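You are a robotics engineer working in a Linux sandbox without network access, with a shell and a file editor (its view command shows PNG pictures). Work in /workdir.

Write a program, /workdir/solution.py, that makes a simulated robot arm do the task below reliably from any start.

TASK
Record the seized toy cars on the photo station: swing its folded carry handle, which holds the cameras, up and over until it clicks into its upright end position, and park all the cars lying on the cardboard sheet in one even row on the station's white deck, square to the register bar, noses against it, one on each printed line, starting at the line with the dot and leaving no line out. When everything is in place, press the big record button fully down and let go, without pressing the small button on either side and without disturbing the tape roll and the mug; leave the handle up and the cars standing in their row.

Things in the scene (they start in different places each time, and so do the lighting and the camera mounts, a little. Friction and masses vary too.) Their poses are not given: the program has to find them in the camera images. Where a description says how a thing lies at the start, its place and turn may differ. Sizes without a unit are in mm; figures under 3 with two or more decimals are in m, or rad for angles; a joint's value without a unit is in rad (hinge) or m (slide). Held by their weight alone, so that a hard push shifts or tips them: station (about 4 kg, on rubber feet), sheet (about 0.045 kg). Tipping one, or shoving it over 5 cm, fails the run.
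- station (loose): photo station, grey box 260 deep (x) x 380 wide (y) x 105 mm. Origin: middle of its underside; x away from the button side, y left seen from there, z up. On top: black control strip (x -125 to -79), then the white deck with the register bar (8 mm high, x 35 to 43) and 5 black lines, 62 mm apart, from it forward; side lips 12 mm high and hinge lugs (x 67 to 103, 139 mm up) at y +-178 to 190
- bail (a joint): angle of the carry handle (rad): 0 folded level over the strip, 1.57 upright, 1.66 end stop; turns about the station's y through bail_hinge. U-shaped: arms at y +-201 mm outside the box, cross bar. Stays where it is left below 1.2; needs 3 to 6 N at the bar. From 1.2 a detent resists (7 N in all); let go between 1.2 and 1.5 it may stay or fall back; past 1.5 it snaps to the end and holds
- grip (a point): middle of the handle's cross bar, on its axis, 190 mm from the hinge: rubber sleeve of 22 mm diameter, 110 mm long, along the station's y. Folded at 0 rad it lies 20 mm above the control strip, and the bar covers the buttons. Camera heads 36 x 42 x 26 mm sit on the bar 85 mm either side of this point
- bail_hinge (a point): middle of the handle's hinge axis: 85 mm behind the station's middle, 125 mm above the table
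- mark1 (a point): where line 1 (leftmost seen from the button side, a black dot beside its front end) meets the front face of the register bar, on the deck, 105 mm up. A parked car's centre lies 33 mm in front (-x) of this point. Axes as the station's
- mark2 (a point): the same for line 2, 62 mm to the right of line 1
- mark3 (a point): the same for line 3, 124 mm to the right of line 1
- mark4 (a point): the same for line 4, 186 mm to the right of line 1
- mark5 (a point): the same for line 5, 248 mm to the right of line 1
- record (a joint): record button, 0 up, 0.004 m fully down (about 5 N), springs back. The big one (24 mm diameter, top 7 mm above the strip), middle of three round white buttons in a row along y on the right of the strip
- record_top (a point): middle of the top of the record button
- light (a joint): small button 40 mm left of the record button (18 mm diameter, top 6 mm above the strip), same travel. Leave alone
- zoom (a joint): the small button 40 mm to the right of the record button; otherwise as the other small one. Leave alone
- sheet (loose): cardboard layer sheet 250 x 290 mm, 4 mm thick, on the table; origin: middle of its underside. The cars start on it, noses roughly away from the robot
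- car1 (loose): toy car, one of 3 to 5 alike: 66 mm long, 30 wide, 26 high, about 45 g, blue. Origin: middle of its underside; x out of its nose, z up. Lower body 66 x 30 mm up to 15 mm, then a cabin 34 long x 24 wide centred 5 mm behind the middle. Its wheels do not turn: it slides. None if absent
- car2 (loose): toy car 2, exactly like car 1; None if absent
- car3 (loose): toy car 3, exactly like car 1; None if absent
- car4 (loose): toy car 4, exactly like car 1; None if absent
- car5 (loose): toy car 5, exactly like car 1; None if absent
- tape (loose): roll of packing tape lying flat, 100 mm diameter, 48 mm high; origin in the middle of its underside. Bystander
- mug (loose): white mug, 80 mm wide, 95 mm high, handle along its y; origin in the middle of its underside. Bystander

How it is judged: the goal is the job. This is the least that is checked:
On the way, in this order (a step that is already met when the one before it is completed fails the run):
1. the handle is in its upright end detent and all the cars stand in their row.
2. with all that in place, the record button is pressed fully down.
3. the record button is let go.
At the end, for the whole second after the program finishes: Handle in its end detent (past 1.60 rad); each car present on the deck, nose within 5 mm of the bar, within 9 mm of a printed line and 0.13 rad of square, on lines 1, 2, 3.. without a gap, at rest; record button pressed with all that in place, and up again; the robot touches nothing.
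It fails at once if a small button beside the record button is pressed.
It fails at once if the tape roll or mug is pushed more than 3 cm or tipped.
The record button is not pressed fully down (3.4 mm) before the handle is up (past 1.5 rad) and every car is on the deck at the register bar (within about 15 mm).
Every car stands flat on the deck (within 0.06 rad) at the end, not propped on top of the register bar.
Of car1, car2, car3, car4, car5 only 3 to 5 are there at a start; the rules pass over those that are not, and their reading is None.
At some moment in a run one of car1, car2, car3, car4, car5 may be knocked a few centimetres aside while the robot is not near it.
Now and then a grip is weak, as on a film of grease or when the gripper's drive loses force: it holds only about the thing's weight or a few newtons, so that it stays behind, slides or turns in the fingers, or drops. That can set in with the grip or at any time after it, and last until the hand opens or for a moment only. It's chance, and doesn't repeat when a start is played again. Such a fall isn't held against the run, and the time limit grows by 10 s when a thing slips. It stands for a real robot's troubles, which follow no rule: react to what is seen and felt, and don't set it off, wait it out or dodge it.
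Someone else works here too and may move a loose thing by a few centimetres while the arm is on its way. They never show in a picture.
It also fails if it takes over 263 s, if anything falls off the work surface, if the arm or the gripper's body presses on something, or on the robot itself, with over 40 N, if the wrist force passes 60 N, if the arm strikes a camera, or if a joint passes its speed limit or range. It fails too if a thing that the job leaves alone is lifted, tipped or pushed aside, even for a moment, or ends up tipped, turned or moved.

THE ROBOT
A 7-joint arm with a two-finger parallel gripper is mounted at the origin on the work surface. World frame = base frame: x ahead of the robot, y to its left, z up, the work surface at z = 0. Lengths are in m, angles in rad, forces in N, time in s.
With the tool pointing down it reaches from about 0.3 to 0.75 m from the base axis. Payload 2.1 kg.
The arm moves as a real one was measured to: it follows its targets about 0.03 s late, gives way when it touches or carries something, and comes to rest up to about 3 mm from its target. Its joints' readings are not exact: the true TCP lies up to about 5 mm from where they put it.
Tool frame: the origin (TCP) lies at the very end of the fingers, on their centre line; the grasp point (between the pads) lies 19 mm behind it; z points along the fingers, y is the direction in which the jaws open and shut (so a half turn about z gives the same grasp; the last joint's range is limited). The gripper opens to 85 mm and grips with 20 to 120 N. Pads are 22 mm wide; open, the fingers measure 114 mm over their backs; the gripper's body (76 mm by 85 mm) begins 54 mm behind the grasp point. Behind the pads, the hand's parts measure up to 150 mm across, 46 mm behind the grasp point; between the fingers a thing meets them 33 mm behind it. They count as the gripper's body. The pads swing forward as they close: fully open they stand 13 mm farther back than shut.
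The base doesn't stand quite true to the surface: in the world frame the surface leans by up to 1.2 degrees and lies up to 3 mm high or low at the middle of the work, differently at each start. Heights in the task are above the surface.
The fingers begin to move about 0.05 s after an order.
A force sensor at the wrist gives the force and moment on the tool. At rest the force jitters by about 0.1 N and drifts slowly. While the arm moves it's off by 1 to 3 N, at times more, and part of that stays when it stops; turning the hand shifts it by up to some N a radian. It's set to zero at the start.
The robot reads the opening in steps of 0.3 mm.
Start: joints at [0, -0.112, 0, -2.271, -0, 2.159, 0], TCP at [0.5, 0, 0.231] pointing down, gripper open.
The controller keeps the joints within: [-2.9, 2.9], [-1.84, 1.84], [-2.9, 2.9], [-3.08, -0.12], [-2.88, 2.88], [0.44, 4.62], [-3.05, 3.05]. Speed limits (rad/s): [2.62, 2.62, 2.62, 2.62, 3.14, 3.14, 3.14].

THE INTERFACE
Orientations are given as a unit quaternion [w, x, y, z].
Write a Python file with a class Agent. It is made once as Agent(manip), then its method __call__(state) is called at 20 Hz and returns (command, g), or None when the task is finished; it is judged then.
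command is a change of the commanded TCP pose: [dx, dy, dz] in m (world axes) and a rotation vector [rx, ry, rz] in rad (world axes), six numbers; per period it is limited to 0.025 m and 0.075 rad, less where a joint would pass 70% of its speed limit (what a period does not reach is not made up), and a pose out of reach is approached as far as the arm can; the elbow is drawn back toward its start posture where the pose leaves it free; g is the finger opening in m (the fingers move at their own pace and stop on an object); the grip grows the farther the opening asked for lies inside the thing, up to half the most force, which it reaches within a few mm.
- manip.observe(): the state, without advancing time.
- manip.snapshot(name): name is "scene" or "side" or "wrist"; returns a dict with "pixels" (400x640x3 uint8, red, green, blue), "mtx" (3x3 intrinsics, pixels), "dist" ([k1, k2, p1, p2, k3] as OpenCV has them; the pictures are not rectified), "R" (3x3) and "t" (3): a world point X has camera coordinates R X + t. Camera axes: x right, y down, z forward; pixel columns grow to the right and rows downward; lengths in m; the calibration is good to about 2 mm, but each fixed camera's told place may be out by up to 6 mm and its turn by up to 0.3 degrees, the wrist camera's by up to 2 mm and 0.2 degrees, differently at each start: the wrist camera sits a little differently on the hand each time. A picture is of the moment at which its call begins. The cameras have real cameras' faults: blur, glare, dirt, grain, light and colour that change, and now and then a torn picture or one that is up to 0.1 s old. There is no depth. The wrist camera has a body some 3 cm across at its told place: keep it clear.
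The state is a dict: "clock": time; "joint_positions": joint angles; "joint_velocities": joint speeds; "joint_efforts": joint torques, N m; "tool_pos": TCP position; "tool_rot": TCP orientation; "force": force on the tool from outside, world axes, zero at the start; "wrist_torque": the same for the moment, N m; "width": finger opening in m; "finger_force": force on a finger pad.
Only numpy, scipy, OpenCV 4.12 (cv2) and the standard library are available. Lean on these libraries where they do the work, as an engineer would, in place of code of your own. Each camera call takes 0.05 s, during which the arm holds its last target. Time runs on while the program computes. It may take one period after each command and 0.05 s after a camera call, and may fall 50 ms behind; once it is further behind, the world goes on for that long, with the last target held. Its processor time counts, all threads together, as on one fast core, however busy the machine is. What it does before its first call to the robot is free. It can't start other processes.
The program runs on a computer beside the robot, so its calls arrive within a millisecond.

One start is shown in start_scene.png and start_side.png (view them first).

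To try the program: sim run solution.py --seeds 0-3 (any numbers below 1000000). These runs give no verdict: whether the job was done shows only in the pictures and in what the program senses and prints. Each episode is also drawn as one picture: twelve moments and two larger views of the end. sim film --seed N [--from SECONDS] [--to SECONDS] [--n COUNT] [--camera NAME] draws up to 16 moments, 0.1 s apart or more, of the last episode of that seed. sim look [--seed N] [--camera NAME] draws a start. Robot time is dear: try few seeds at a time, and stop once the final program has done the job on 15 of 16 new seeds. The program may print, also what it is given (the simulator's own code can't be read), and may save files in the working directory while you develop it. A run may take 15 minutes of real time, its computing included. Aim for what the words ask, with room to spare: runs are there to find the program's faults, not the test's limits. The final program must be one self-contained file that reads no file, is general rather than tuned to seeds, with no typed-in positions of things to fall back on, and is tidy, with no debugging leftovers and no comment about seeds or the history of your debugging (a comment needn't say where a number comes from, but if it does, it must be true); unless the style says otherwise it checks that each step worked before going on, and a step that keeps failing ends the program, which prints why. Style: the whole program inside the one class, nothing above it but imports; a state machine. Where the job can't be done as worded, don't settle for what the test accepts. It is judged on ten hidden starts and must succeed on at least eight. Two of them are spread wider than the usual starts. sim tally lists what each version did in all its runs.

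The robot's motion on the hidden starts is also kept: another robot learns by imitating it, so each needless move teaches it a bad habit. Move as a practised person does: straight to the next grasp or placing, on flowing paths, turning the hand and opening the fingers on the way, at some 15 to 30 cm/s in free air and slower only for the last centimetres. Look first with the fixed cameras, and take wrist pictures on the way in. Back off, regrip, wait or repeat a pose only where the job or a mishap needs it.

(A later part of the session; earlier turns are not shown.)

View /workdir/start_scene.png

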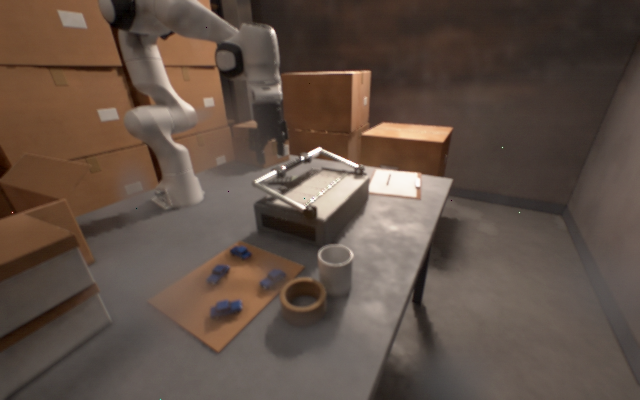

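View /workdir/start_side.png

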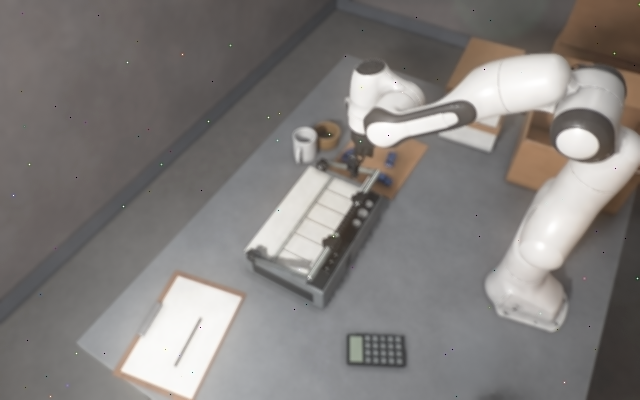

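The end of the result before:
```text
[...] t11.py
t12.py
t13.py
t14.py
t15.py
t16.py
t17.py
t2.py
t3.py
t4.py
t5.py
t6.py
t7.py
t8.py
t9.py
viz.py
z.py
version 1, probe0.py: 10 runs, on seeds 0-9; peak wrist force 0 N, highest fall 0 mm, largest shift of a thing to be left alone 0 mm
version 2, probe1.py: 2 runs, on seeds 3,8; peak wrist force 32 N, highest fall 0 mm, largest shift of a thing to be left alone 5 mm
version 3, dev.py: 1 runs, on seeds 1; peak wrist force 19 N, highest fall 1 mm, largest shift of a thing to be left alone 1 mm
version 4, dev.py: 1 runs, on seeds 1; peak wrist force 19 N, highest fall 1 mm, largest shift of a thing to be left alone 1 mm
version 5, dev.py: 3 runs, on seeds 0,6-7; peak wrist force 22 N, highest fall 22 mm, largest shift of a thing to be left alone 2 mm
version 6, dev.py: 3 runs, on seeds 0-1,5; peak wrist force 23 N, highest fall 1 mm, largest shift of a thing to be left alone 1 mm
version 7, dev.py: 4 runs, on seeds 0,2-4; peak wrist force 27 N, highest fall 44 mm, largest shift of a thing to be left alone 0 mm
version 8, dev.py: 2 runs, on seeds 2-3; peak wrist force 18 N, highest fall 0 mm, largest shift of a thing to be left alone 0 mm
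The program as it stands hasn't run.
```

```bash
cd /workdir && sed -n '/def grip_car/,$p' src/b_states.py; sed -n '1,75p' src/c_motion.py
```

```bash
cd /workdir && sed -n '/push = self.sensed/,$p' src/c_motion.py; cat src/d_geom.py
```

```bash
cd /workdir && cat src/e_station.py
```

```bash
cd /workdir && cat src/f_cars.py
```

```text
    def grip_car(self):
        car, size = self.target, self.grasp["size"]
        car["grasps"] += 1
        yield from self.close(size - 0.016)
        self.note('grip', self.sensed['width'] * 1e3, self.sensed['finger_force'], self.sensed['force'], 'q7', self.sensed['joint_positions'][6], 'err', (self.hand_pose(self.tool) - self.aim) * 1e3, 'ground', car['ground'] * 1e3)  # DEV
        if not -0.009 < self.sensed["width"] - size < 0.009:
            yield from self.release(self.grasp["opening"])
            yield from self.back_off()
            self.look()
            return self.retry("choose", "the fingers missed the car", 6)
        in_hand = np.linalg.inv(self.tool) @ car["frame"]
        if self.sensed["width"] < size + 0.001:
            in_hand = self.frame(rotvec=(0, 0, -self.wrap(4 * self.heading(in_hand)) / 4)) @ in_hand
        in_hand[1, 3] -= self.apply(in_hand, self.grasp["point"])[1]
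        car.update(in_hand=in_hand, size=size, width=self.sensed["width"], slipped=False, turned=None)
        self.held, self.target = car, None
        self.forget(car)
        return "carry"

    def carry(self):
        """Takes the held car to the first free line or, if it cannot go there as it is held, to a free spot."""
        car = self.held
        self.berth = self.best_berth(car, car["in_hand"])
        if self.berth is None:
            self.berth = {"slot": None, "frame": self.resting(car["middle"], car["yaw"], car["roll"], car["ground"]),
                          "room": -1.0}
            self.berth["frame"][:3, :3] = (self.tool @ car["in_hand"])[:3, :3]
        berth = self.berth

        def goal():
            pose = self.berth_pose(berth, car["in_hand"], 0.02 if car["slipped"] else self.HOVER)
            return pose if self.clearance(pose, car["size"] + 0.012).min() > berth["room"] - 0.005 else None

        on_line = berth["slot"] is not None
        outcome = yield from self.travel(goal, self.opening, ready=(lambda: self.station_steady) if on_line else None)
        if outcome == "arrived":
            return "set_down"
        if outcome == "dropped":
            return "find_dropped"
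        if outcome != "changed":
            yield from self.back_off()
        if outcome == "unseen":
            self.station = self.last_station = self.search_station(self.picture("side"))
        return self.retry("carry", f"the way with a car ended {outcome}", 8)

    def set_down(self):
        """Lowers the car until it touches, slides it up to the bar if it is on a line, and lets go."""
        car, slot = self.held, self.berth["slot"]
        up, forward = self.station[:3, 2], self.station[:3, 0]
        rest = self.sensed["force"].copy()
        touched = yield from self.feel(-up, 0.022, 0.035 if car["slipped"] else 0.018, 2.5)
        self.note('touch', touched, self.sensed['force'] - rest, 'car z', (np.linalg.inv(self.station) @ self.tool @ car['in_hand'])[:3, 3] * 1e3)  # DEV
        if slot is not None:
            for step in range(1, 10):
                resistance = (rest - self.sensed["force"]) @ forward
                if resistance > (3.5 if 0.0012 * step > self.NOSE_GAP + 0.002 else 9):
                    break
                lift = np.clip(0.4 * ((self.sensed["force"] - rest) @ up - 0.5) / self.STIFFNESS, -0.0002, 0.001)
                yield self.command(self.aim + np.r_[0.0012 * forward + lift * up, 0, 0, 0], free=False)
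                self.note('slide', self.sensed['force'] - rest, (np.linalg.inv(self.station) @ self.tool @ car['in_hand'])[:3, 3] * 1e3, level=2)  # DEV
        frame = self.tool @ car["in_hand"]
        middle = self.apply(frame, self.CAR_MIDDLE)
        ground = self.deck_height(self.station, middle) if slot is not None else self.floor
        roll = int(round(np.arctan2(frame[2, 1], frame[2, 2]) / (np.pi / 2))) % 4
        yield from self.release(self.sensed["width"] + 0.014)
        self.held = None
        car.update(frame=self.resting(middle, self.heading(frame), roll, ground), middle=middle, yaw=self.heading(frame), roll=roll,
                   ground=ground, on_deck=slot is not None, slot=slot, steady=False, doubts=0, certainty=0.0 if slot is None else 0.7,
                   base=self.station)
        self.cars.append(car)
        self.recorded, self.false_alarm = False, None
        if car["grasps"] > 7:
            return self.give_up("one car will not stay in its place")
        return "choose"

    def find_dropped(self):
        """Stops and looks for a car that has left the fingers."""
        self.held, self.mishap = None, True
        count = len(self.cars)
        yield from self.brake()
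        self.opening = 0.048
        view = self.view_pose(np.r_[self.aim[:2], self.floor if self.scenery_distance(np.r_[self.aim[:2], 0.05]) > 0 else self.DECK])
        view[3:] = self.aim[3:]
        view[2] = max(view[2] - 0.04, self.aim[2] + 0.01)
        yield from self.travel(lambda: view, self.opening, look=False, run_in=False)
        for _ in range(3):
            self.look()
            if len(self.cars) > count and self.cars[-1]["steady"]:
                break
            yield self.command(self.aim)
        if len(self.cars) <= count:
            for camera in ("side", "scene"):
                self.sight_cars(self.picture(camera))
        return self.retry("choose", "a car slipped out of the fingers", 8)

    # ------------------------------------------------------------------ states: the record button

    def inspect(self):
        """Rises on the way to the button until the wrist camera has seen every car in its place."""
        y = 0.5 * (self.LINES[len(self.cars) - 1] + self.BUTTON[1]) + 0.035
        height = max(0.09, (self.LINES[0] + 0.055 - y) / 0.85 - 0.125)
        view = self.hand_pose(self.station @ self.tool_frame([-0.008, y, self.DECK + height, 0, 0, 0]))
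        self.target, since = None, self.looked

        def in_order():
            return all(map(self.parked, self.cars)) and len(self.cars) >= self.fleet

        def checked():
            return all(car["seen"] > since and car["doubts"] == 0 for car in self.cars)

        outcome = yield from self.travel(lambda: view if in_order() and not checked() else None, 0.0, ready=lambda: False,
                                         run_in=False, near=0.08)
        if not in_order():
            return self.retry("choose", "the row is not in order", 6)
        if outcome != "changed" and any(car["doubts"] for car in self.cars):
            return self.retry("survey", "the row could not be checked")
        return "finish" if self.recorded else "press"

    def press(self):
        """Presses the record button with the closed fingertips until it bottoms out."""
        def goal():
            if all(map(self.parked, self.cars)):
                return self.hand_pose(self.station @ self.tool_frame([*self.BUTTON + [0, 0, 0.003], 0, 0, 0]))

        outcome = yield from self.travel(goal, 0.0, ready=lambda: self.station_steady)
        if outcome == "changed":
            return self.retry("choose", "the row is not in order", 6)
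        if outcome != "arrived":
            yield from self.back_off()
            return self.retry("survey", f"the way to the button ended {outcome}")
        if self.row_disturbed():
            return "inspect"
        up, rest = self.station[:3, 2], self.sensed["force"].copy()
        heights, forces = [], []
        for _ in range(25):
            heights.append(self.tool[:3, 3] @ up)
            forces.append((self.sensed["force"] - rest) @ up)
            self.note('press', self.apply(np.linalg.inv(self.station), self.tool[:3, 3]) * 1e3, forces[-1], level=2)  # DEV
            if min(forces[-2:]) > 10:
                break
            yield self.command(self.aim - np.r_[(0.0012 if forces[-1] < 10 else 0.0) * up, 0, 0, 0], free=False)
        first = next((k for k, force in enumerate(forces) if force > 1.5), 0)
        self.recorded = min(forces[-2:]) > 10 and heights[max(first - 1, 0)] - heights[-1] > 0.0025
        yield from self.back_off()
        if not self.recorded:
            return self.retry("inspect", "the button did not go down", 2)
        return "inspect" if self.row_disturbed() else "finish"

    def finish(self):
        yield from self.brake()
        print(f"Done at {self.sensed['clock']:.1f} s: handle up, {len(self.cars)} cars in their row, record pressed.")

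    # ------------------------------------------------------------------ choosing grasps and places

    def grasp_pose(self, car, grasp):
        """The hand around a car, its fingertips a few millimetres above what lies under them when closed."""
        tilt = grasp["tilt"]
        tool = self.frame(self.apply(car["frame"], grasp["point"]), (0, 0, car["yaw"] + grasp["turn"]))
        tool = tool @ self.tool_frame([0, 0, 0, 0, -tilt, 0])
        tip = car["ground"] + grasp["tip"] + 0.011 * abs(np.sin(tilt))
        reach = min((tool[2, 3] - tip) / np.cos(tilt), 0.012) + self.pad_setback(grasp["size"])
        return self.hand_pose(tool @ self.frame((0, 0, reach)))

    def grasp_options(self, car):
        """(cost, grasp) for the ways of taking a car.

        The usual grasp is across the body from behind, leaning back a little to keep the wrist off the raised
        handle. A car that is hemmed in is taken by its cabin or at a tilt, an overturned one by its ends.
        """
        across, along, tilts = (0, np.pi), (np.pi / 2, -np.pi / 2), (0.1, 0.4, -0.35, 0.78, -0.78)
        if car["roll"]:
            ways = [(3 if abs(tilt) > 0.7 else 9, turn, tilt, (0, 0, 0.009), 0.066, 0.003) for turn in along for tilt in tilts]
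            ways += [(12, turn, 0.0, self.CAR_MIDDLE, 0.026 if car["roll"] % 2 else 0.03, 0.003) for turn in across]
        else:
            ways = [(5 * bool(turn) + cost + 2.5 * bool(slide), turn, tilt, (slide - 0.0015, 0, 0.009), 0.03, 0.003)
                    for turn in across for cost, tilt in zip((0, 3, 3, 5, 5), tilts) for slide in (0, 0.014, -0.014)]
            ways += [(cost, turn, tilt, (-0.005, 0, 0.021), 0.034, 0.0165)
                     for turn in along for cost, tilt in ((2, 0.0), (6, 0.45), (6, -0.45))]
            ways += [(8, turn, tilt, (0, 0, 0.009), 0.066, 0.003) for turn in along for tilt in tilts]
        return [(cost + extra, {"turn": turn, "tilt": tilt, "point": point, "size": size, "tip": tip, "opening": size + gap})
                for cost, turn, tilt, point, size, tip in ways
                for extra, gap in ((0, 0.014 if car["on_deck"] or size > 0.05 else 0.018), (1.5, 0.009))]

    def best_grasp(self, cars):
        """The cheapest car and grasp for which the hand has room and the car has somewhere to go."""
        options = [(cost + 0.3 * (car["grasps"] - (car is self.target) + (car["certainty"] < 0.3)) - 2.5 * car["on_deck"], car, grasp)
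                   for car in cars for cost, grasp in self.grasp_options(car)]
        options.sort(key=lambda option: option[0])
        for need in (0.0005, -0.003):
            best, bound = None, np.inf
            for cost, car, grasp in options:
                if cost > bound:
                    break
                self.target, pose = car, self.grasp_pose(car, grasp)
                grasp["room"] = min(self.clearance(pose, grasp["opening"]).min(), 0.001)
                if grasp["room"] > need and self.within_reach(pose):
                    berth = self.best_berth(dict(car, size=grasp["size"]), np.linalg.inv(self.tool_frame(pose)) @ car["frame"])
                    effort = 0.12 * abs(pose[5] - self.aim[5]) + 0.8 * np.linalg.norm(pose[:2] - self.aim[:2])
                    if berth is not None and cost + berth["cost"] + effort < bound:
                        best, bound = (car, grasp), cost + berth["cost"] + effort
            if best:
                return best
        return None, None

    def within_reach(self, pose):
        """Whether the wrist can get to a pose; tilted poses keep well off the last joint's limits."""
        wrist = self.apply(self.tool_frame(pose), [0, 0, -0.28])
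        lean, twist = np.hypot(*pose[3:5]), abs(pose[5] - np.arctan2(pose[1], pose[0]))
        return (lean < 0.85 and (lean < 0.2 or twist < 2.5) and np.hypot(*wrist[:2]) > 0.24
                and np.linalg.norm(wrist - [0, 0, 0.333]) < 0.79)

    def berth_pose(self, berth, in_hand, hover=HOVER):
        """The hand's pose when the held car hovers over a berth."""
        frame = berth["frame"]
        if berth["slot"] is not None:
            frame = self.station @ self.frame((self.BAR_FACE - self.CAR_HALF[0] - self.NOSE_GAP, self.LINES[berth["slot"]], self.DECK))
        return self.hand_pose(self.frame((0, 0, hover)) @ frame @ np.linalg.inv(in_hand))

    def best_berth(self, car, in_hand):
        """Where a car held in this way should go: a free line, or else open ground, more upright if possible."""
        def usable(berth):
            pose = self.berth_pose(berth, in_hand)
            berth["room"] = min(self.clearance(pose, car["size"] + 0.012, in_hand).min(), 0.001)
            return berth["room"] > -0.001 and self.within_reach(pose)

        if in_hand[0, 0] > -0.3 and in_hand[2, 2] < -0.6 and car["roll"] == 0:
            for slot in range(self.car_count()):
```

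```text
            push = self.sensed["force"] - force
            force += 0.25 * push
            if gone > min(0.02, 0.5 * along[-1]) and np.linalg.norm(push) > (7 if left < 0.03 else 14):
                self.note('bump', push, left)  # DEV
                self.stride[:] = 0
                if left > (0.008 if self.held is None else 0.025):
                    return "bumped"
                yield self.command(self.aim + np.r_[0, 0, 0.003, 0, 0, 0], free=False)
                break
        return "arrived"

    @staticmethod
    def pose_at(clock, times, path):
        return np.array([np.interp(clock, times, column) for column in path.T])

    def feel_slip(self):
        """Whether the fingers' opening or force shows that the held car has moved in them; if so, that is noted."""
        slipped = abs(self.sensed["width"] - self.held["width"]) > 0.0015 or self.sensed["finger_force"] < 20
        self.held["slipped"] |= slipped
        return slipped

    def command(self, pose, free=True, periods=1):
        """The command that takes the aim to a pose; in free air it also makes up what the arm has lost on the way."""
        def difference(to, start):
            return np.r_[to[:3, 3] - start[:3, 3], cv2.Rodrigues(to[:3, :3] @ start[:3, :3].T)[0].ravel()]

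        step = difference(self.tool_frame(pose), self.tool_frame(self.aim))
        if free:
            error = difference(self.tool_frame(self.aim - 0.5 * self.stride), self.tool)
            slow = np.linalg.norm(self.stride[:3]) < 0.0045 and self.sensed["clock"] - self.looked > 0.17
            band = np.repeat((0.003, 0.015) if slow else (0.013, 0.05), 3)
            step += 0.25 * (error - np.clip(error, -band, band))
        self.stride, self.aim = (pose - self.aim) / periods, pose
        return step

    def brake(self):
        while np.linalg.norm(self.stride) > 0.003:
            yield self.command(self.aim + 0.6 * self.stride)
        self.stride[:] = 0

    def back_off(self):
        """Withdraws a few centimetres along the fingers."""
        start, out = self.aim.copy(), np.r_[-0.05 * self.tool[:3, 2], 0, 0, 0]
        for share in np.linspace(0, np.pi, 11)[1:]:
            yield self.command(start + 0.5 * (1 - np.cos(share)) * out, free=False)

    def feel(self, direction, speed, distance, force):
        """Advances until something pushes back with the given force; returns whether it did."""
        rest = self.sensed["force"].copy()
        for _ in range(int(distance / (speed * self.DT))):
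            yield self.command(self.aim + np.r_[direction * speed * self.DT, 0, 0, 0], free=False)
            if (rest - self.sensed["force"]) @ direction > force:
                return True
        return False

    def close(self, opening):
        """Closes the fingers until they stop."""
        self.opening, widths = opening, []
        while len(widths) < 4 or (widths[-2] - widths[-1] > 0.0005 and len(widths) < 30):
            yield self.command(self.aim, free=False)
            widths.append(self.sensed["width"])

    def release(self, opening):
        """Opens the fingers until they are clear of what they held."""
        self.opening, clear = min(opening, 0.085), min(self.sensed["width"] + 0.007, opening - 0.002)
        for _ in range(20):
            yield self.command(self.aim, free=False)
            if self.sensed["width"] > clear:
                break

    # ------------------------------------------------------------------ geometry

    @staticmethod
    def frame(position=(0, 0, 0), rotvec=(0, 0, 0)):
        T = np.eye(4)
        T[:3, :3] = cv2.Rodrigues(np.array(rotvec, float))[0]
        T[:3, 3] = position
        return T

    @staticmethod
    def apply(T, points):
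        return np.asarray(points) @ T[:3, :3].T + T[:3, 3]

    @staticmethod
    def heading(T):
        return np.arctan2(T[1, 0], T[0, 0])

    @staticmethod
    def wrap(angle):
        return (angle + np.pi) % (2 * np.pi) - np.pi

    def grip_point(self, angle):
        """The middle of the handle's bar in the station's frame."""
        return self.HINGE + self.HANDLE_RADIUS * np.array([-np.cos(angle), 0.0, np.sin(angle)])

    def tool_frame(self, pose):
        return self.frame(pose[:3], (*pose[3:5], 0)) @ self.frame(rotvec=(0, 0, pose[5])) @ np.diag([1.0, -1, -1, 1])

    def hand_pose(self, tool):
        """The hand pose of a tool frame, with its yaw kept within the last joint's range."""
        axis = np.cross([0, 0, -1], tool[:3, 2])
        lean = axis * np.arccos(np.clip(-tool[2, 2], -1, 1)) / max(np.linalg.norm(axis), 1e-9)
        bearing = np.arctan2(tool[1, 3], tool[0, 3])
        twist = self.wrap(self.heading(self.frame(rotvec=-lean) @ tool) - bearing)
        return np.r_[tool[:3, 3], lean[:2], bearing + np.clip(twist, -self.TWIST, self.TWIST)]

    @staticmethod
    def pad_setback(opening):
        """How far the fingertips stand behind the TCP at an opening."""
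        return 0.0569 - np.sqrt(0.05715 ** 2 - (opening / 2 - 0.0055) ** 2)

    # ------------------------------------------------------------------ pictures

    @staticmethod
    def torn(pixels):
        """Whether two neighbouring rows differ far more than the lens's blur allows."""
        change = (np.diff(cv2.blur(pixels[..., 1].astype(np.float32), (5, 1)), axis=0) ** 2).mean(1)
        return (change[1:-1] / (np.maximum(change[:-2], change[2:]) + 1)).max() > 7

    def picture(self, camera):
        """A snapshot with what the fits need: the camera's place, log brightness, blueness and the hand's shape."""
        for _ in range(3):
            sensed = self.manip.observe()
            shot = dict(self.manip.snapshot(camera), time=sensed["clock"], tool=self.sensed_frame(sensed))
            if not self.torn(shot["pixels"]):
                break
        self.keep(camera, shot, sensed)  # DEV
        rgb = cv2.GaussianBlur(shot["pixels"].astype(np.float32), (0, 0), 0.7)
        shot["eye"] = -shot["R"].T @ shot["t"]
        shot["light"] = cv2.log(cv2.transform(rgb, np.full((1, 3), 1 / 3)) + 15)
        shot["blue"] = cv2.log((rgb[..., 2] + 12) / (rgb[..., 0] + 12))
        shot["warm"] = cv2.transform(rgb, np.array([[1.0, 0.1, -0.75]]))  # a car is darker here than any ground
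        if camera == "wrist":
            shot["hand"] = np.zeros_like(shot["light"])
            for *centre, radius in self.finger_spheres(sensed["width"]):
                centre = self.apply(shot["tool"], centre)
                size = radius * shot["mtx"][0, 0] / ((centre - shot["eye"]) @ shot["R"][2])
                cv2.circle(shot["hand"], self.project(shot, centre).astype(int).tolist(), int(1.1 * size), 1.0, -1)
        return shot

    def look(self):
        """Takes a wrist picture and brings the station, the held car and the other cars up to date."""
        shot = self.picture("wrist")
        deck = self.in_view(shot, self.project(shot, self.apply(self.station, self.marks[:, :3]))[None])
        self.station_steady = None
        station = self.see_station(shot) if deck.sum() > 15 and shot["eye"][2] > 0.2 else None
        if self.held is not None:
            self.see_held_car(shot)
            self.draw_car(shot, shot["hand"], shot["tool"] @ self.held["in_hand"], 0.007, 1.0)
        self.see_cars(shot, station)
        self.looked = shot["time"]
        self.report(shot, station)  # DEV

    @staticmethod
    def project(shot, points):
        local = points @ shot["R"].T + shot["t"]
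        xy = local[..., :2] / np.maximum(local[..., 2:], 1e-3)
        r2 = np.minimum(xy[..., :1] ** 2 + xy[..., 1:] ** 2, 4.0)
        k, mtx = shot["dist"], shot["mtx"]
        return xy * (1 + r2 * (k[0] + r2 * (k[1] + r2 * k[4]))) * np.diag(mtx)[:2] + mtx[:2, 2]

    @staticmethod
    def rays(shot, pixels):
        xy = cv2.undistortPoints(np.asarray(pixels, float).reshape(-1, 1, 2), shot["mtx"], shot["dist"])[:, 0]
        return np.c_[xy, np.ones(len(xy))] @ shot["R"]

    @staticmethod
    def sample(image, pixels):
        grid = pixels.reshape(-1, pixels.shape[-2], 2).astype(np.float32)
        values = cv2.remap(image, grid, None, cv2.INTER_LINEAR, borderMode=cv2.BORDER_REPLICATE)
        return values.reshape(pixels.shape[:-1])

    def in_view(self, shot, pixels, border=3):
        """Which pixels lie inside the picture and clear of the hand."""
        size = np.array(shot["light"].shape[::-1])
        inside = np.all((pixels > border) & (pixels < size - 1 - border), axis=-1)
        if "hand" in shot:
            inside &= self.sample(shot["hand"], pixels) == 0
        return inside

    def rectify(self, shot, image, xs, ys, z):
        """The picture as seen from straight above on the plane at height z; rows are x, columns y."""
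        x, y = np.meshgrid(xs, ys, indexing="ij")
        return self.sample(image, self.project(shot, np.stack([x, y, np.full_like(x, z)], -1)))

    @staticmethod
    def peaks(response, offsets):
        """Place (interpolated) and height of the peak in each row of a response."""
        rows = np.arange(len(response))
        best = np.clip(response.argmax(1), 1, response.shape[1] - 2)
        left, top, right = (response[rows, best + k] for k in (-1, 0, 1))
        shift = np.clip(0.5 * (right - left) / np.maximum(2 * top - left - right, 1e-6), -1, 1)
        return offsets[best] + shift * (offsets[1] - offsets[0]), np.where(top >= np.maximum(left, right), top, 0)
```

```text
    # ------------------------------------------------------------------ seeing the station

    def station_marks(self):
        """Edges on the station's top: rows of point, normal (dark to bright), kind.

        Kind 0 is a printed line, 1 the deck's front or back edge, 2 a line's end or a button's rim, 3 an edge that only votes.
        """
        marks = [(x, y, self.DECK, 0, 1, 0, 0) for y in self.LINES for x in np.arange(-0.06, 0.03, 0.0105)]
        marks += [(self.LINE_END, y, self.DECK, 1, 0, 0, 2) for y in self.LINES]
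        for y in self.LINES[1:] + 0.031:
            marks += [(self.BAR_FACE, y, self.DECK, -1, 0, 0, 3), (self.BAR_FACE + 0.008, y, self.DECK + 0.008, 1, 0, 0, 3)]
        for y in np.r_[self.LINES + 0.02, self.LINES - 0.02, self.LINES[1:] + 0.031]:
            marks += [(self.DECK_FRONT, y, self.DECK, 1, 0, 0, 1), (self.DECK_BACK, y, self.DECK, -1, 0, 0, 1),
                      (self.STRIP_EDGE, y, self.DECK, 1, 0, 0, 3)]
        for offset, radius, drop in ((0, 0.012, 0), (0.04, 0.009, 0.001), (-0.04, 0.009, 0.001)):
            for normal in np.array([[1, 0, 0], [-1, 0, 0], [0, 1, 0], [0, -1, 0]]):
                marks.append((*(self.BUTTON + [0, offset, -drop] - radius * normal), *normal, 2))
        marks += [(x, 0.177 * side, self.DECK, 0, -side, 0, 3) for side in (1, -1) for x in np.arange(-0.06, 0.03, 0.015)]
        return np.array(marks, float)

    def search_station(self, shot):
        """Finds the white deck with its dark strip and rim: near where it was, or anywhere within the arm's reach."""
        if self.station is not None:
            station, sure = self.fit_station(shot, self.station, flat=True)
            if sure:
                return station
        cell, half = 0.006, 42
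        xs, ys = np.arange(0.05, 1.1, cell), np.arange(-0.75, 0.8, cell)
        top = self.rectify(shot, np.log(shot["pixels"].min(2).astype(np.float32) + 20), xs, ys, self.DECK)
        u, v = np.mgrid[-half:half + 1, -half:half + 1] * cell
        found = []
        for yaw in np.arange(-1.0, 1.01, 0.05):
            x, y = np.cos(yaw) * u + np.sin(yaw) * v, np.cos(yaw) * v - np.sin(yaw) * u
            deck = (x > -0.06) & (x < 0.125) & (abs(y) < 0.172)
            strip = (x > -0.135) & (x < -0.08) & (abs(y) < 0.19)
            rim = (x > -0.08) & (x < 0.15) & (abs(y) < 0.21) & ((x > 0.127) | (abs(y) > 0.178))
            template = deck / deck.sum() - 0.5 * strip / strip.sum() - 0.5 * rim / rim.sum()
            _, score, _, at = cv2.minMaxLoc(cv2.matchTemplate(top, template.astype(np.float32), cv2.TM_CCORR))
            found.append((score, xs[at[1] + half], ys[at[0] + half], yaw))
        guesses = []
        while found and len(guesses) < 3:
            _, x, y, yaw = max(found)
            found = [f for f in found if np.hypot(f[1] - x, f[2] - y) > 0.05]
            station, sure = self.fit_station(shot, self.frame((x, y, 0), (0, 0, yaw)), flat=True)
            if sure:
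                return station
            guesses.append(station)
        return guesses[0]

    def mark_responses(self, shot, station, offsets):
        """How much the picture looks like each mark at each offset along that mark's normal."""
        point, normal, kind = self.marks[:, :3], self.marks[:, 3:6], self.marks[:, 6]
        along = np.cross(normal, [0, 0, 1]) * np.where(kind == 2, 0.0004, 0.0035)[:, None]
        spots = point[:, None] + offsets[:, None] * normal[:, None]
        pixels = self.project(shot, self.apply(station, spots))
        sideways = self.project(shot, self.apply(station, point + along)) - self.project(shot, self.apply(station, point))
        profile = sum(self.sample(shot["light"], pixels + k * sideways[:, None]) for k in (-0.8, 0, 0.8)) / 3
        eye = self.apply(np.linalg.inv(station), shot["eye"])
        pixel_size = np.linalg.norm(eye - [0, 0, self.DECK]) / shot["mtx"][0, 0]
        reach = int(np.ceil(max(0.0025, 2.2 * pixel_size) / (offsets[1] - offsets[0])))
        profile = gaussian_filter1d(profile, reach / 4, axis=1)
        before, after = np.roll(profile, reach, 1), np.roll(profile, -reach, 1)
        linear = np.exp(profile)
        white = np.percentile(linear, 85)
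        flank = np.minimum(before, after)
        line = np.minimum(0.5 * (before + after) - profile, 2 * (flank - profile)) * np.minimum(np.exp(flank) / (0.6 * white), 1) ** 2
        step = gaussian_filter1d(linear, reach / 4, axis=1, order=1) * reach / white
        response = np.where(kind[:, None] == 0, line, step)
        response[:, :reach] = response[:, -reach:] = 0
        return np.maximum(response, 0) * self.in_view(shot, pixels) * ~self.behind_handle(eye, spots), pixel_size

    def behind_handle(self, eye, points):
        """Which points the handle's bar hides from an eye, all in the station's frame."""
        if self.handle is None:
            return np.zeros(points.shape[:-1], bool)
        bar, sight = self.grip_point(self.handle) - eye, points - eye
        miss = abs(bar[0] * sight[..., 2] - bar[2] * sight[..., 0]) / np.hypot(sight[..., 0], sight[..., 2])
        return miss < np.where(abs(points[..., 1]) < 0.05, 0.013, 0.018)

    def vote_station(self, shot, station, reach, turn):
        """Shifts and turns a guess, by at most this much, to where most of the marks find their edges."""
        point, normal, kind = self.marks[:, :3], self.marks[:, 3:6], self.marks[:, 6]
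        offsets = np.arange(-reach - 0.025, reach + 0.0251, 0.001)
        response, _ = self.mark_responses(shot, station, offsets)
        votes = np.tanh(response / np.where(kind == 0, 0.08, 0.2)[:, None]) * np.where(point[:, 0] == self.LINE_END, 2, 1)[:, None]
        votes = gaussian_filter1d(cv2.dilate(votes, np.ones((1, 3))), 1.0, axis=1)
        shifts, turns = np.arange(-reach, reach + 1e-6, 0.001), np.arange(-turn, turn + 1e-6, 0.01)
        moved = turns[:, None, None] * np.cross(point, normal)[:, 2, None] + normal.sum(1)[:, None] * shifts
        index = np.clip(np.rint((moved - offsets[0]) / 0.001).astype(int), 0, len(offsets) - 1)
        tally = votes[np.arange(len(point))[:, None], index]
        for_x, for_y = (tally[:, normal[:, axis] != 0].sum(1) - 40 * abs(shifts) for axis in (0, 1))
        best = np.argmax(for_x.max(1) + for_y.max(1))
        return self.frame((shifts[for_x[best].argmax()], shifts[for_y[best].argmax()], 0), (0, 0, turns[best]))

    def fit_station(self, shot, station, flat=False):
        """The station's frame from one picture, given a guess within a few centimetres, and whether it is seen well.

        The marks vote twice, since the lines' ends only count once the lines are found; a robust least-squares
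        fit to the nearest edges follows.
        """
        point, normal, kind = self.marks[:, :3], self.marks[:, 3:6], self.marks[:, 6]
        first = self.vote_station(shot, station, 0.028 if flat else 0.068, 0.18)
        first[0, 3] = 0.0
        station = station @ first @ self.vote_station(shot, station @ first, 0.028 if flat else 0.05, 0.01)
        trust = 1 / np.array([0.05, 0.05, 1e-5, 1e-5, 1e-5, 0.5] if flat else [0.05, 0.05, 0.006, 0.005, 0.005, 0.5])
        total = np.array([0, 0, 0, station[2, 1], -station[2, 0], 0])
        for span in (0.006, 0.003):
            offsets = np.arange(-0.015, 0.0151, 0.0005)
            response, pixel_size = self.mark_responses(shot, station, offsets)
            near = abs(offsets) < span + pixel_size
            found, strength = self.peaks(response[:, near], offsets[near])
            seen = (strength > np.where(kind == 0, 0.012, 0.05)) & (kind < 3)
            sight = point + found[:, None] * normal - self.apply(np.linalg.inv(station), shot["eye"])
            plane = normal - np.outer((normal * sight).sum(1) / sight[:, 2], [0, 0, 1])
            jacobian = np.c_[plane, np.cross(point - [0, 0, self.DECK], plane)]
            noise, step = 0.6 * pixel_size + 0.0003, np.zeros(6)
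            for scale in (4, 2, 1, 1, 1):
                weight = seen / noise ** 2 / (1 + ((found - jacobian @ step) / (scale * noise)) ** 2) ** 2
                step = np.linalg.solve(jacobian.T * weight @ jacobian + np.diag(trust ** 2),
                                       jacobian.T @ (weight * found) - trust ** 2 * total)
            total += step
            station = station @ self.frame(step[:3] + [0, 0, self.DECK], step[3:]) @ self.frame((0, 0, -self.DECK))
        good = seen & (abs(found - jacobian @ step) < 1.5 * noise)
        lines = sum((good & (kind == 0) & (point[:, 1] == y)).sum() >= 2 for y in self.LINES)
        self.dbg = (lines, (good & (kind == 0)).sum(), (good & (kind == 1)).sum(), (good & (kind == 2)).sum(), np.where(seen, found - jacobian @ step, np.nan))  # DEV
        depth = (good * (normal[:, 0] != 0) * np.where(point[:, 0] == self.LINE_END, 2, 1)).sum()
        buttons = (good & (point[:, 2] > self.DECK)).sum()
        enough = lines >= 2 and (good & (kind == 0)).sum() >= (5 if buttons >= 8 else 9) and depth >= (10 if flat else 4)
        return station, enough or buttons >= 11

    def handle_match(self, shot, station, angles):
        """For each angle, how well the bar's pattern (dark sleeve and heads, bright tube) matches the picture."""
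        ys = np.r_[0.002:0.046:0.004, 0.0475:0.0625:0.001, 0.076:0.097:0.004, 0.118:0.195:0.006]
        ys = np.r_[-ys, ys]
        head = abs(abs(ys) - 0.085) < 0.018
        dark = (abs(ys) < 0.055) | head
        radius = np.where(head, 0.017, np.where(dark, 0.011, 0.009))
        centre = np.array([self.grip_point(a) for a in angles])
        toward = (self.apply(np.linalg.inv(station), shot["eye"]) - centre) * [1, 0, 1]
        toward /= np.linalg.norm(toward, axis=1, keepdims=True)
        shares = np.array([-1.35, -0.7, -0.35, 0, 0.35, 0.7, 1.35])
        bulge = 0.01 * np.sqrt(np.maximum(1 - shares ** 2, 0))
        spots = (centre[:, None, None] + np.outer(ys, [0, 1, 0]) + toward[:, None, None] * bulge[:, None, None]
                 + np.cross(toward, [0, 1, 0])[:, None, None] * np.outer(shares, radius)[..., None])
        pixels = self.project(shot, self.apply(station, spots))
        light, seen = self.sample(shot["light"], pixels), self.in_view(shot, pixels).all(1)
        count = np.maximum(seen.sum(1, keepdims=True), 1)
        pattern = seen * ((seen * dark).sum(1, keepdims=True) / count - dark)
        inner = light[:, 1:-1]
        inner = seen[:, None] * (inner - (inner * seen[:, None]).sum(2, keepdims=True) / count[..., None])
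        match = (inner * pattern[:, None]).sum(2) / np.sqrt(((inner ** 2).sum(2) + 0.5) * ((pattern ** 2).sum(1)[:, None] + 1))
        if "hand" in shot:
            tube, sleeve = abs(abs(ys) - 0.056) < 0.001, abs(abs(ys) - 0.054) < 0.001
            edges = 2 * np.tanh(light[:, 2:5, tube] - light[:, 2:5, sleeve]) * seen[:, None, tube]
        else:
            edges = 0.7 * np.tanh(3 * (light[:, [0, -1]] - light[:, [1, -2]]))[..., dark] * seen[:, None, dark]
        return match.mean(1) + edges.mean((1, 2))

    def see_station(self, shot):
        """Fits the station in a wrist picture and believes the fit if the belief or the picture before agrees with it."""
        station, sure = self.fit_station(shot, self.station)
        if not sure:
            return None
        row = np.array([[0, 0.1, self.DECK], [0, -0.1, self.DECK]])
        self.station_steady = any(abs(self.apply(station, row) - self.apply(other, row)).max() < 0.0045
                                  for other in (self.last_station, self.station))
        self.last_station = station
        if self.station_steady:
            self.station = station
        if not self.handle_up:
            near = abs(self.HANDLE_ANGLES - self.handle) < 0.15
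            match = self.handle_match(shot, station, self.HANDLE_ANGLES[near])
            self.handle_votes[near] += match - match.min()
            self.handle = self.HANDLE_ANGLES[self.handle_votes.argmax()]
        return station

    def see_handle(self, shots, station, upright):
        """Reads the handle's angle from the fixed cameras' pictures; beyond `upright` it is in its detent."""
        votes = sum(self.handle_match(shot, station, self.HANDLE_ANGLES) for shot in shots)
        if self.handle is not None:
            votes -= 0.5 * np.minimum(abs(self.HANDLE_ANGLES - self.handle), 1.5)
        self.handle_votes = gaussian_filter1d(votes, 2.0)
        self.handle = self.HANDLE_ANGLES[self.handle_votes.argmax()]
        self.handle_up = self.handle > upright
        self.note('handle seen at', self.handle, votes.max())  # DEV
        if self.handle_up:
            self.handle = self.HANDLE_UP

    def find_ring(self, shots, channel, radius, height):
        """Where on the table a round rim of this radius and height shows best in all the pictures."""
        cell = 0.003
        xs, ys = np.arange(0.2, 0.95, cell), np.arange(-0.7, 0.7, cell)
        u, v = np.mgrid[-20:21, -20:21] * cell
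        ring = np.exp(-0.5 * ((np.hypot(u, v) - radius) / 0.003) ** 2)
        ring, doubled = ring / ring.sum(), 2 * np.arctan2(v, u)
        score = 0.0
        for shot in shots:
            top = cv2.GaussianBlur(self.rectify(shot, shot[channel], xs, ys, height), (0, 0), 0.7)
            gx, gy = np.gradient(top)
            norm = gx ** 2 + gy ** 2 + 0.02 ** 2
            radial = (cv2.filter2D((gx ** 2 - gy ** 2) / norm, -1, ring * np.cos(doubled))
                      + cv2.filter2D(2 * gx * gy / norm, -1, ring * np.sin(doubled)))
            score = score + cv2.dilate(radial, np.ones((5, 5))) + 0.3 * radial
        i, j = np.unravel_index(score.argmax(), score.shape)
        self.dbg = score.max()  # DEV
        return np.array([xs[i], ys[j]])
```

```text
    # ------------------------------------------------------------------ seeing the cars

    def car_planes(self):
        """The faces of the car's parts as normals, offsets and shades, indexed [face, part]."""
        planes = []
        for (x0, x1), (y0, y1), (z0, z1), slope, (top, side, end) in self.CAR_PARTS:
            planes.append([(1, 0, slope, x1 + slope * z0, end), (-1, 0, slope, slope * z0 - x0, end),
                           (0, 1, 0, y1, side), (0, -1, 0, -y0, side), (0, 0, 1, z1, top), (0, 0, -1, -z0, side)])
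        planes = np.array(planes, np.float32).swapaxes(0, 1)
        return planes[..., :3], planes[..., 3], planes[..., 4].astype(int)

    def car_edges(self):
        """Points along the edges of the body and the roof, with the normals of the two faces that meet there."""
        edges = []
        axes = np.eye(3)
        for box in np.array(self.CAR_OUTLINE):
            for k, (i, j) in enumerate(((1, 2), (0, 2), (0, 1))):
                for a, b in np.ndindex(2, 2):
                    for t in np.arange(box[k, 0] + 0.0035, box[k, 1] - 0.002, 0.0038):
                        point = t * axes[k] + box[i, a] * axes[i] + box[j, b] * axes[j]
                        edges.append((point, axes[k], (2 * a - 1) * axes[i], (2 * b - 1) * axes[j]))
        return np.array(edges).swapaxes(0, 1)

    def shade_along(self, eye, rays, parts=slice(None)):
        """The shade that each ray meets first, all in the car's frame."""
        normal, offset, shade = (a[:, parts] for a in self.planes)
        closing = normal @ rays.T.astype(np.float32) + np.float32(1e-9)
        reach = (offset - normal @ eye.astype(np.float32))[..., None] / closing
        enter = np.where(closing < 0, reach, -np.inf)
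        depth = enter.max(0)
        depth[depth > np.where(closing > 0, reach, np.inf).min(0)] = np.inf
        part, each = depth.argmin(0), np.arange(len(rays))
        return np.where(np.isfinite(depth[part, each]), shade[enter[:, part, each].argmax(0), part], 0)

    def draw_car(self, shot, image, frame, border, value):
        corners = self.CAR_MIDDLE + (self.CAR_HALF + border) * (2 * np.array(list(np.ndindex(2, 2, 2))) - 1)
        if (self.apply(frame, self.CAR_MIDDLE) - shot["eye"]) @ shot["R"][2] > 0.07:
            cv2.fillConvexPoly(image, cv2.convexHull(self.project(shot, self.apply(frame, corners)).astype(np.int32)), value)

    def blue_blobs(self, shot, known, border):
        """The pixels of each patch that is much bluer than the picture's greys and is none of the known cars."""
        blue = cv2.blur(shot["blue"], (3, 3))
        lit = shot["light"][::4, ::4] > np.percentile(shot["light"][::4, ::4], 25)
        share, margin, gap = (75, 0.25, 9) if "hand" in shot else (55, 0.17, 3)
        grey = max(np.percentile(blue[::4, ::4][lit], share), -0.15)
        if "hand" in shot:
            self.wrist_grey = grey if self.wrist_grey is None else self.wrist_grey
            grey, blue = max(grey, self.wrist_grey - 0.08), blue * (1 - shot["hand"]) - shot["hand"]
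        mask = (blue > grey + margin).astype(np.uint8)
        for car in known:
            self.draw_car(shot, mask, car["frame"], border, 0)
        mask = cv2.morphologyEx(mask, cv2.MORPH_OPEN, np.ones((3, 3)))
        mask = cv2.morphologyEx(mask, cv2.MORPH_CLOSE, np.ones((gap, gap)))
        count, labels, stats, _ = cv2.connectedComponentsWithStats(mask)
        blobs = []
        for k in range(1, count):
            x, y, w, h, area = stats[k]
            if 20 < area < 30000:
                inside = labels[y:y + h, x:x + w] == k
                if np.percentile(blue[y:y + h, x:x + w][inside], 75) > grey + 1.45 * margin:
                    blobs.append(np.argwhere(inside)[:, ::-1] + [x, y])
        return blobs

    def fit_outline(self, shot, car, freedom, spans=(0.006, 0.003, 0.002)):
        """Moves a car's frame until its outline lies on the car's edge in the picture; also returns the share that does.

        freedom is the expected error of the guess along and about the car's own axes.
        """
        trust, total = 1 / np.asarray(freedom) ** 2, np.zeros(6)
        for span in spans:
            eye = self.apply(np.linalg.inv(car), shot["eye"])
            point, tangent, first, second = self.edges
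            sight = point - eye
            out = np.cross(tangent, sight)
            out *= np.sign((out * (first + second)).sum(1, keepdims=True)) / np.linalg.norm(out, axis=1, keepdims=True)
            rim = (sight * first).sum(1) * (sight * second).sum(1) < 0
            rim[rim] = self.shade_along(eye, sight[rim] + 0.0017 * out[rim], slice(5)) == 0
            if rim.sum() < 8:
                return car, 0.0
            point, out = point[rim], out[rim]
            pixel_size = np.linalg.norm(eye) / shot["mtx"][0, 0]
            offsets = np.arange(-span - 2 * pixel_size, span + 2 * pixel_size, 0.5 * pixel_size)
            pixels = self.project(shot, self.apply(car, point[:, None] + offsets[:, None] * out[:, None]))
            warm = self.sample(shot["warm"], pixels)
            edge = (gaussian_filter1d(warm, 1.5, axis=1, order=1) / (max(np.median(warm.max(1)), 0) + 40)
                    - 0.3 * gaussian_filter1d(self.sample(shot["blue"], pixels), 2.0, axis=1, order=1))
            found, strength = self.peaks(edge, offsets)
            visible = self.in_view(shot, pixels[:, [len(offsets) // 2]])[:, 0]
            seen = visible & (strength > 0.02)
            jacobian = np.c_[out, np.cross(point - self.CAR_MIDDLE, out)]
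            noise = 0.6 * pixel_size + 0.0004
            step = np.zeros(6)
            for scale in (max(span / noise, 1), 2, 1.5, 1):
                weight = seen * 3 * strength / (strength + 0.2) / noise ** 2 / (1 + ((found - jacobian @ step) / (scale * noise)) ** 2)
                step = np.linalg.solve(jacobian.T * weight @ jacobian + np.diag(trust), jacobian.T @ (weight * found) - trust * total)
            total += step
            car = car @ self.frame(step[:3] + self.CAR_MIDDLE, step[3:]) @ self.frame(-self.CAR_MIDDLE)
        return car, (seen & (abs(found - jacobian @ step) < 1.5 * noise)).sum() / max(visible.sum(), 0.6 * len(point))

    def mismatch(self, shot, car, window):
        """How badly a drawing of the car explains the picture in a window (middle pixel, half size)."""
        middle, half = window
        n = 22
        steps = (np.arange(2 * n) + 0.5 - n) * half / n
        pixels = np.stack(np.meshgrid(steps, steps), -1) + middle
        corners = self.rays(shot, pixels[[0, 0, -1, -1], [0, -1, 0, -1]]) @ car[:3, :3]
        share = np.linspace(0, 1, 2 * n)
        blend = np.c_[1 - share, share]
        rays = np.kron(blend, blend) @ corners
        shades = self.shade_along(self.apply(np.linalg.inv(car), shot["eye"]), rays).reshape(2 * n, 2 * n)
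        drawing = cv2.GaussianBlur(np.eye(8, dtype=np.float32)[shades], (0, 0), 0.9).reshape(-1, 8)
        usable = self.in_view(shot, pixels).ravel()
        error = 0.0
        for channel, on_ground in (("blue", 1.0), ("light", 0.0)):
            weight = usable * np.maximum(np.clip(1.5 - 2 * drawing[:, 0], 0, 1), on_ground)
            values = self.sample(shot[channel], pixels).ravel()
            weighted = drawing.T * weight
            mean = weight @ values / (weight.sum() + 1e-6)
            levels = np.linalg.solve(weighted @ drawing + 0.3 * np.eye(8), weighted @ (values - mean))
            if channel == "light":
                levels[self.HEADLIGHT] = max(levels[self.HEADLIGHT], levels[self.TOP])
                levels[[self.GLASS, self.TAILLIGHT]] = np.minimum(levels[[self.GLASS, self.TAILLIGHT]], levels[self.TOP])
            error += np.log(weight @ (values - mean - drawing @ levels) ** 2 / (weight.sum() + 1e-6) + 1e-3)
        return error

    def resting(self, middle, yaw, roll, ground):
        """The frame of a car that rests on the ground, rolled about its length by so many quarter turns."""
        height = self.CAR_HALF[1 if roll % 2 else 2]
        return (self.frame((middle[0], middle[1], ground + height), (0, 0, yaw))
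                @ self.frame(rotvec=(roll * np.pi / 2, 0, 0)) @ self.frame(-self.CAR_MIDDLE))

    def window(self, shot, middle):
        return self.project(shot, middle), 0.043 * shot["mtx"][0, 0] / ((middle - shot["eye"]) @ shot["R"][2])

    def fit_resting(self, shot, middle, yaw, roll, ground, on_deck):
        """Fits the outline of a resting car; off the deck, its size in a close picture also tells the ground's height."""
        height = 0.0002 if on_deck or np.linalg.norm(middle - shot["eye"]) > self.CLOSE else 0.01
        freedom = (0.02, height, 0.02, 1e-5, 0.5, 1e-5) if roll % 2 else (0.02, 0.02, height, 1e-5, 1e-5, 0.5)
        frame, share = self.fit_outline(shot, self.resting(middle, yaw, roll, ground), freedom)
        middle = self.apply(frame, self.CAR_MIDDLE)
        return {"frame": frame, "middle": middle, "yaw": self.heading(frame), "roll": roll, "share": share,
                "ground": middle[2] - self.CAR_HALF[1 if roll % 2 else 2], "on_deck": on_deck}

    def identify(self, shot, middle, yaw, ground, on_deck):
        """Fits a car near a point both ways round and in each roll; the fits come best first."""
        window, fits = self.window(shot, middle), []
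        for roll in range(4):
            if roll == 1 and not self.mishap and max(fit["share"] for fit in fits) > 0.85:
                break
            for turn in (0, np.pi):
                fits.append(self.fit_resting(shot, middle, yaw + turn, roll, ground, on_deck))
                fits[-1]["mismatch"] = self.mismatch(shot, fits[-1]["frame"], window)
        return sorted(fits, key=lambda fit: fit["mismatch"])

    def deck_height(self, station, point):
        return self.apply(station, [*self.apply(np.linalg.inv(station), point)[:2], self.DECK])[2]

    def footprints(self, shot, blob, station):
        """Where a blue patch lies: (middle, direction, ground, on deck, size in cars) for each car it holds."""
        rays, eye = self.rays(shot, blob[::max(len(blob) // 400, 1)]), shot["eye"]
        if rays[:, 2].max() > -0.1:
            return []
        points = eye + rays * (station[2, 3] + self.DECK + 0.016 - eye[2]) / rays[:, 2:]
        on_deck = bool(np.all(abs(self.apply(np.linalg.inv(station), points.mean(0))[:2]) < [0.135, 0.19]))
        ground = self.deck_height(station, points.mean(0)) if on_deck else self.floor
        points = eye + rays * (ground + 0.016 - eye[2]) / rays[:, 2:]
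        size = len(blob) * ((points.mean(0) - eye) @ shot["R"][2] / shot["mtx"][0, 0]) ** 2 / 0.0019
        parts = [points]
        if size > 1.6 and "hand" in shot:
            offset = points[:, :2] - points[:, :2].mean(0)
            sides = [offset @ [np.cos(a), np.sin(a)] > 0 for a in np.arange(0, np.pi, 0.2)]
            side = min(sides, key=lambda s: sum(abs(np.sqrt(np.linalg.eigvalsh(np.cov(offset[m].T))) - [0.01, 0.019]).sum()
                                                for m in (s, ~s)))
            parts = [points[side], points[~side]]
        axes = [np.linalg.eigh(np.cov(part[:, :2].T))[1][:, 1] for part in parts]
        return [(part.mean(0), np.arctan2(axis[1], axis[0]), ground, on_deck, size / len(parts))
                for part, axis in zip(parts, axes)]

    def exposure(self, shot, frame):
        """The share of a car that the picture can show, given its borders, the hand and the scenery."""
        points = self.apply(frame, self.edges[0][::6])
        shown = self.in_view(shot, self.project(shot, points)[None])[0]
        if shown.any():
            sight = points[:, None] + np.linspace(0.08, 0.9, 24)[:, None] * (shot["eye"] - points[:, None])
            shown &= self.scenery_distance(sight).min(1) > 0
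        return shown.mean()

    def new_car(self, middle, ground, on_deck):
        """The record of a car that has been sighted but not yet measured."""
        car = {"frame": self.resting(middle, 0.0, 0, ground), "middle": middle, "yaw": 0.0, "roll": 0, "ground": ground,
               "on_deck": on_deck, "measured": False, "steady": False, "certainty": 0.0, "misses": 0, "slot": None,
               "doubts": 0, "seen": -1.0, "range": 1.0, "grasps": 0}
        self.cars.append(car)
        return car

    def sight_cars(self, shot):
        """Notes the blue things in a fixed camera's picture that no known car explains."""
        for blob in self.blue_blobs(shot, self.cars, 0.015):
            for middle, _, ground, on_deck, size in self.footprints(shot, blob, self.station):
                if 0.2 < size < 3:
                    self.note_sighting(middle, ground, on_deck)

    def note_sighting(self, middle, ground, on_deck):
        """Records a sighting, if it is somewhere new that a car can have got to."""
        taken = [car["middle"] for car in self.cars] + self.empty
        plausible = self.yard is None or on_deck or np.linalg.norm(middle - self.yard) < 0.3 or len(self.cars) < self.fleet
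        if (plausible and (self.yard is None or len(self.cars) < len(self.LINES)) and middle[0] > 0.1
                and 0.22 < np.hypot(*middle[:2]) < 0.85 and all(np.linalg.norm(middle - other) > 0.045 for other in taken)):
            self.new_car(middle, ground, on_deck)

    def see_cars(self, shot, station):
        """Follows the known cars in a wrist picture, then takes in those that are new or have been moved."""
        known, missing, effort = [], [], 0
        for car in sorted(self.cars, key=lambda car: car is not self.target):
            exposure = self.exposure(shot, car["frame"])
            fit = None
            judged = exposure > (0.7 if car["slot"] is None else 0.9) and (station is not None or not car["on_deck"])
            if car["measured"] and judged:
                moved = station @ np.linalg.inv(car["base"]) if car["on_deck"] else np.eye(4)
                middle = self.apply(moved, car["middle"])
                ground = self.deck_height(station, middle) if car["on_deck"] else car["ground"]
                fit = self.fit_resting(shot, middle, car["yaw"] + self.heading(moved), car["roll"], ground, car["on_deck"])
            if fit is not None and fit["share"] > 0.75:
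                if car["certainty"] < (1.2 if car is self.target else 0.8) and effort < (2 if station is None else 1):
                    effort += 1
                    fit = self.weigh(car, self.identify(shot, fit["middle"], fit["yaw"], ground, car["on_deck"]))
                self.update_car(car, fit, shot, station)
                known.append(car)
            elif judged:
                missing.append(car)
            elif car["measured"]:
                known.append(car)
        unexplained = []
        for blob in self.blue_blobs(shot, known, 0.002):
            for middle, yaw, ground, on_deck, size in self.footprints(shot, blob, self.station if station is None else station):
                if size < 0.2 or size > 2:
                    continue
                near = [car for car in self.cars if car["seen"] != shot["time"] and car["on_deck"] == on_deck
                        and np.linalg.norm(car["middle"] - middle) < (0.08 if any(car is m for m in missing) else 0.035)]
                car = min(near, key=lambda car: np.linalg.norm(car["middle"] - middle), default=None)
                fits = []
                if (station is not None or not on_deck) and self.exposure(shot, self.resting(middle, yaw, 0, ground)) > 0.85:
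                    fits = self.identify(shot, middle, yaw, ground, on_deck)
                if fits and fits[0]["share"] > 0.65:
                    car = car or self.new_car(middle, ground, on_deck)
                    self.update_car(car, self.weigh(car, fits), shot, station)
                else:
                    unexplained.append(middle)
                    if car is None and size > 0.4 and not on_deck:
                        self.note_sighting(middle, ground, on_deck)
        for car in missing:
            if car["seen"] != shot["time"]:
                car["steady"] = False
                car["misses"] += 0.1 if any(np.linalg.norm(car["middle"] - m) < 0.03 for m in unexplained) else 2 - car["on_deck"]
                if car["misses"] >= 2:
                    self.forget(car)
                    if not car["measured"]:
                        self.empty.append(car["middle"])
        loose = sum(car["seen"] == shot["time"] and car["steady"] and not car["on_deck"] for car in self.cars)
        placed = len({car["slot"] for car in self.cars} - {None})
        self.fleet = min(max(self.fleet, loose + placed + (self.held is not None)), len(self.LINES))

    def forget(self, car):
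        self.cars = [other for other in self.cars if other is not car]

    def weigh(self, car, fits):
        """Adds one picture's evidence on which way a car lies to the earlier evidence; returns the fit to believe."""
        same = [fit for fit in fits if car["measured"] and fit["roll"] == car["roll"]
                and abs(self.wrap(fit["yaw"] - car["yaw"])) < 0.4 and np.linalg.norm(fit["middle"] - car["middle"]) < 0.02]
        if same:
            rival = next(fit for fit in fits if fit is not same[0])
            car["certainty"] += rival["mismatch"] - same[0]["mismatch"]
            if car["certainty"] >= 0:
                return same[0]
            car["certainty"] = min(-car["certainty"], fits[1]["mismatch"] - fits[0]["mismatch"])
        else:
            car["certainty"] = fits[1]["mismatch"] - fits[0]["mismatch"]
        return fits[0]

    def update_car(self, car, fit, shot, station):
        """Stores a fit. A car is steady when two pictures running agree, and it takes two or three to change its slot."""
        distance = np.linalg.norm(fit["middle"] - shot["eye"])
        change = fit["middle"] - car["middle"]
        sight = (fit["middle"] - shot["eye"]) / distance
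        depth = change @ sight
        car["steady"] = (car["measured"] and car["roll"] == fit["roll"] and abs(self.wrap(fit["yaw"] - car["yaw"])) < 0.1
                         and np.linalg.norm(change - depth * sight) < (0.004 if distance < self.CLOSE else 0.01) and abs(depth) < 0.009)
        if car["steady"] and not fit["on_deck"] and car["range"] < self.CLOSE:
            back = -0.45 * depth * sight
            fit = dict(fit, frame=self.frame(back) @ fit["frame"], middle=fit["middle"] + back, ground=fit["ground"] + back[2])
        car.update(fit, measured=True, misses=0, seen=shot["time"], range=distance, base=station)
        slot, excess = None, np.inf
        if car["on_deck"]:
            place = np.linalg.inv(station) @ car["frame"]
            line = int(np.argmin(abs(self.LINES - place[1, 3])))
            errors = place[0, 3] + self.CAR_HALF[0] - self.BAR_FACE, place[1, 3] - self.LINES[line], self.heading(place)
            self.note('deck', line, errors[0] * 1e3, errors[1] * 1e3, errors[2], 'range', distance, 'share', fit['share'], level=2)  # DEV
            excess = (np.abs(errors) / self.TOLERANCE).max()
            if car["roll"] == 0 and excess < (1.5 if distance > 0.4 and car["slot"] == line else 1):
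                slot = line
        elif car["steady"] and distance < self.CLOSE:
            self.floor += 0.3 * (car["ground"] - self.floor)
        car["doubts"] = 0 if slot == car["slot"] else car["doubts"] + (0.7 if 1 < excess < 1.6 else 1)
        if car["doubts"] >= 2:
            car["slot"], car["doubts"] = slot, 0

    def see_held_car(self, shot):
        """Checks how the car sits in the fingers; a turn that two pictures running show is taken over."""
        car = self.held
        before = shot["tool"] @ car["in_hand"]
        frame, share = self.fit_outline(shot, before, (0.005, 0.003, 0.005, 0.01, 0.1, 0.1))
        earlier, car["turned"] = car["turned"], None
        if car["size"] != 0.03 or (share > 0.6 and abs((np.linalg.inv(before) @ frame)[2, 0]) < 0.17):
            return
        pivot = np.array([0.0, 0.0, 0.012])
        window = self.window(shot, self.apply(before, self.CAR_MIDDLE))
        fits = [self.fit_outline(shot, before @ self.frame(pivot - [0, 0, 0.004], (0, pitch, 0)) @ self.frame(-pivot),
                                 (0.006, 0.002, 0.006, 0.01, 0.2, 0.03)) for pitch in (0.3, -0.3, 0.65, -0.65, 1.0, -1.0)]
        best, best_share = max(fits, key=lambda fit: fit[1])
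        turn = Rotation.from_matrix((np.linalg.inv(before) @ best)[:3, :3]).magnitude()
        self.note('in hand', share, best_share, turn, self.mismatch(shot, best, window) - self.mismatch(shot, frame, window))  # DEV
        if turn > 0.17 and best_share > max(share, 0.7) - 0.02 and self.mismatch(shot, best, window) < self.mismatch(shot, before, window):
            car["turned"] = np.linalg.inv(shot["tool"]) @ best
            if earlier is not None and abs(earlier - car["turned"]).max() < 0.15:
                car.update(in_hand=car["turned"], turned=None, slipped=True)

    def row_disturbed(self):
        """Whether the side camera shows bare deck where a parked car should be, unless that has proved false before."""
        shot = self.picture("side")
        tops = np.array([(x, y, 0.016) for x in np.linspace(-0.025, 0.025, 6) for y in (-0.005, 0.005)])
        points = self.apply(self.station, tops + np.array([(0.002, y, self.DECK) for y in self.LINES[:len(self.cars)]])[:, None])
        shifts = np.mgrid[-7:8, -7:8].reshape(2, -1).T
        warm = self.sample(shot["warm"], self.project(shot, points) + shifts[:, None, None])
        bare = self.apply(self.station, [(x, y, self.DECK) for x in (0.07, 0.1) for y in self.LINES])
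        deck = np.percentile(self.sample(shot["warm"], self.project(shot, bare)[None]), 70)
        warm = warm[np.minimum(warm, deck).mean((1, 2)).argmin()]
        empty = np.flatnonzero((warm > 0.4 * np.median(warm) + 0.6 * deck).mean(1) > 0.2).tolist()
        self.note('row', empty, ((warm - np.median(warm)) / (deck - np.median(warm))).max(1))  # DEV
        alarm, self.false_alarm = bool(empty) and empty != self.false_alarm, empty
        return alarm
```

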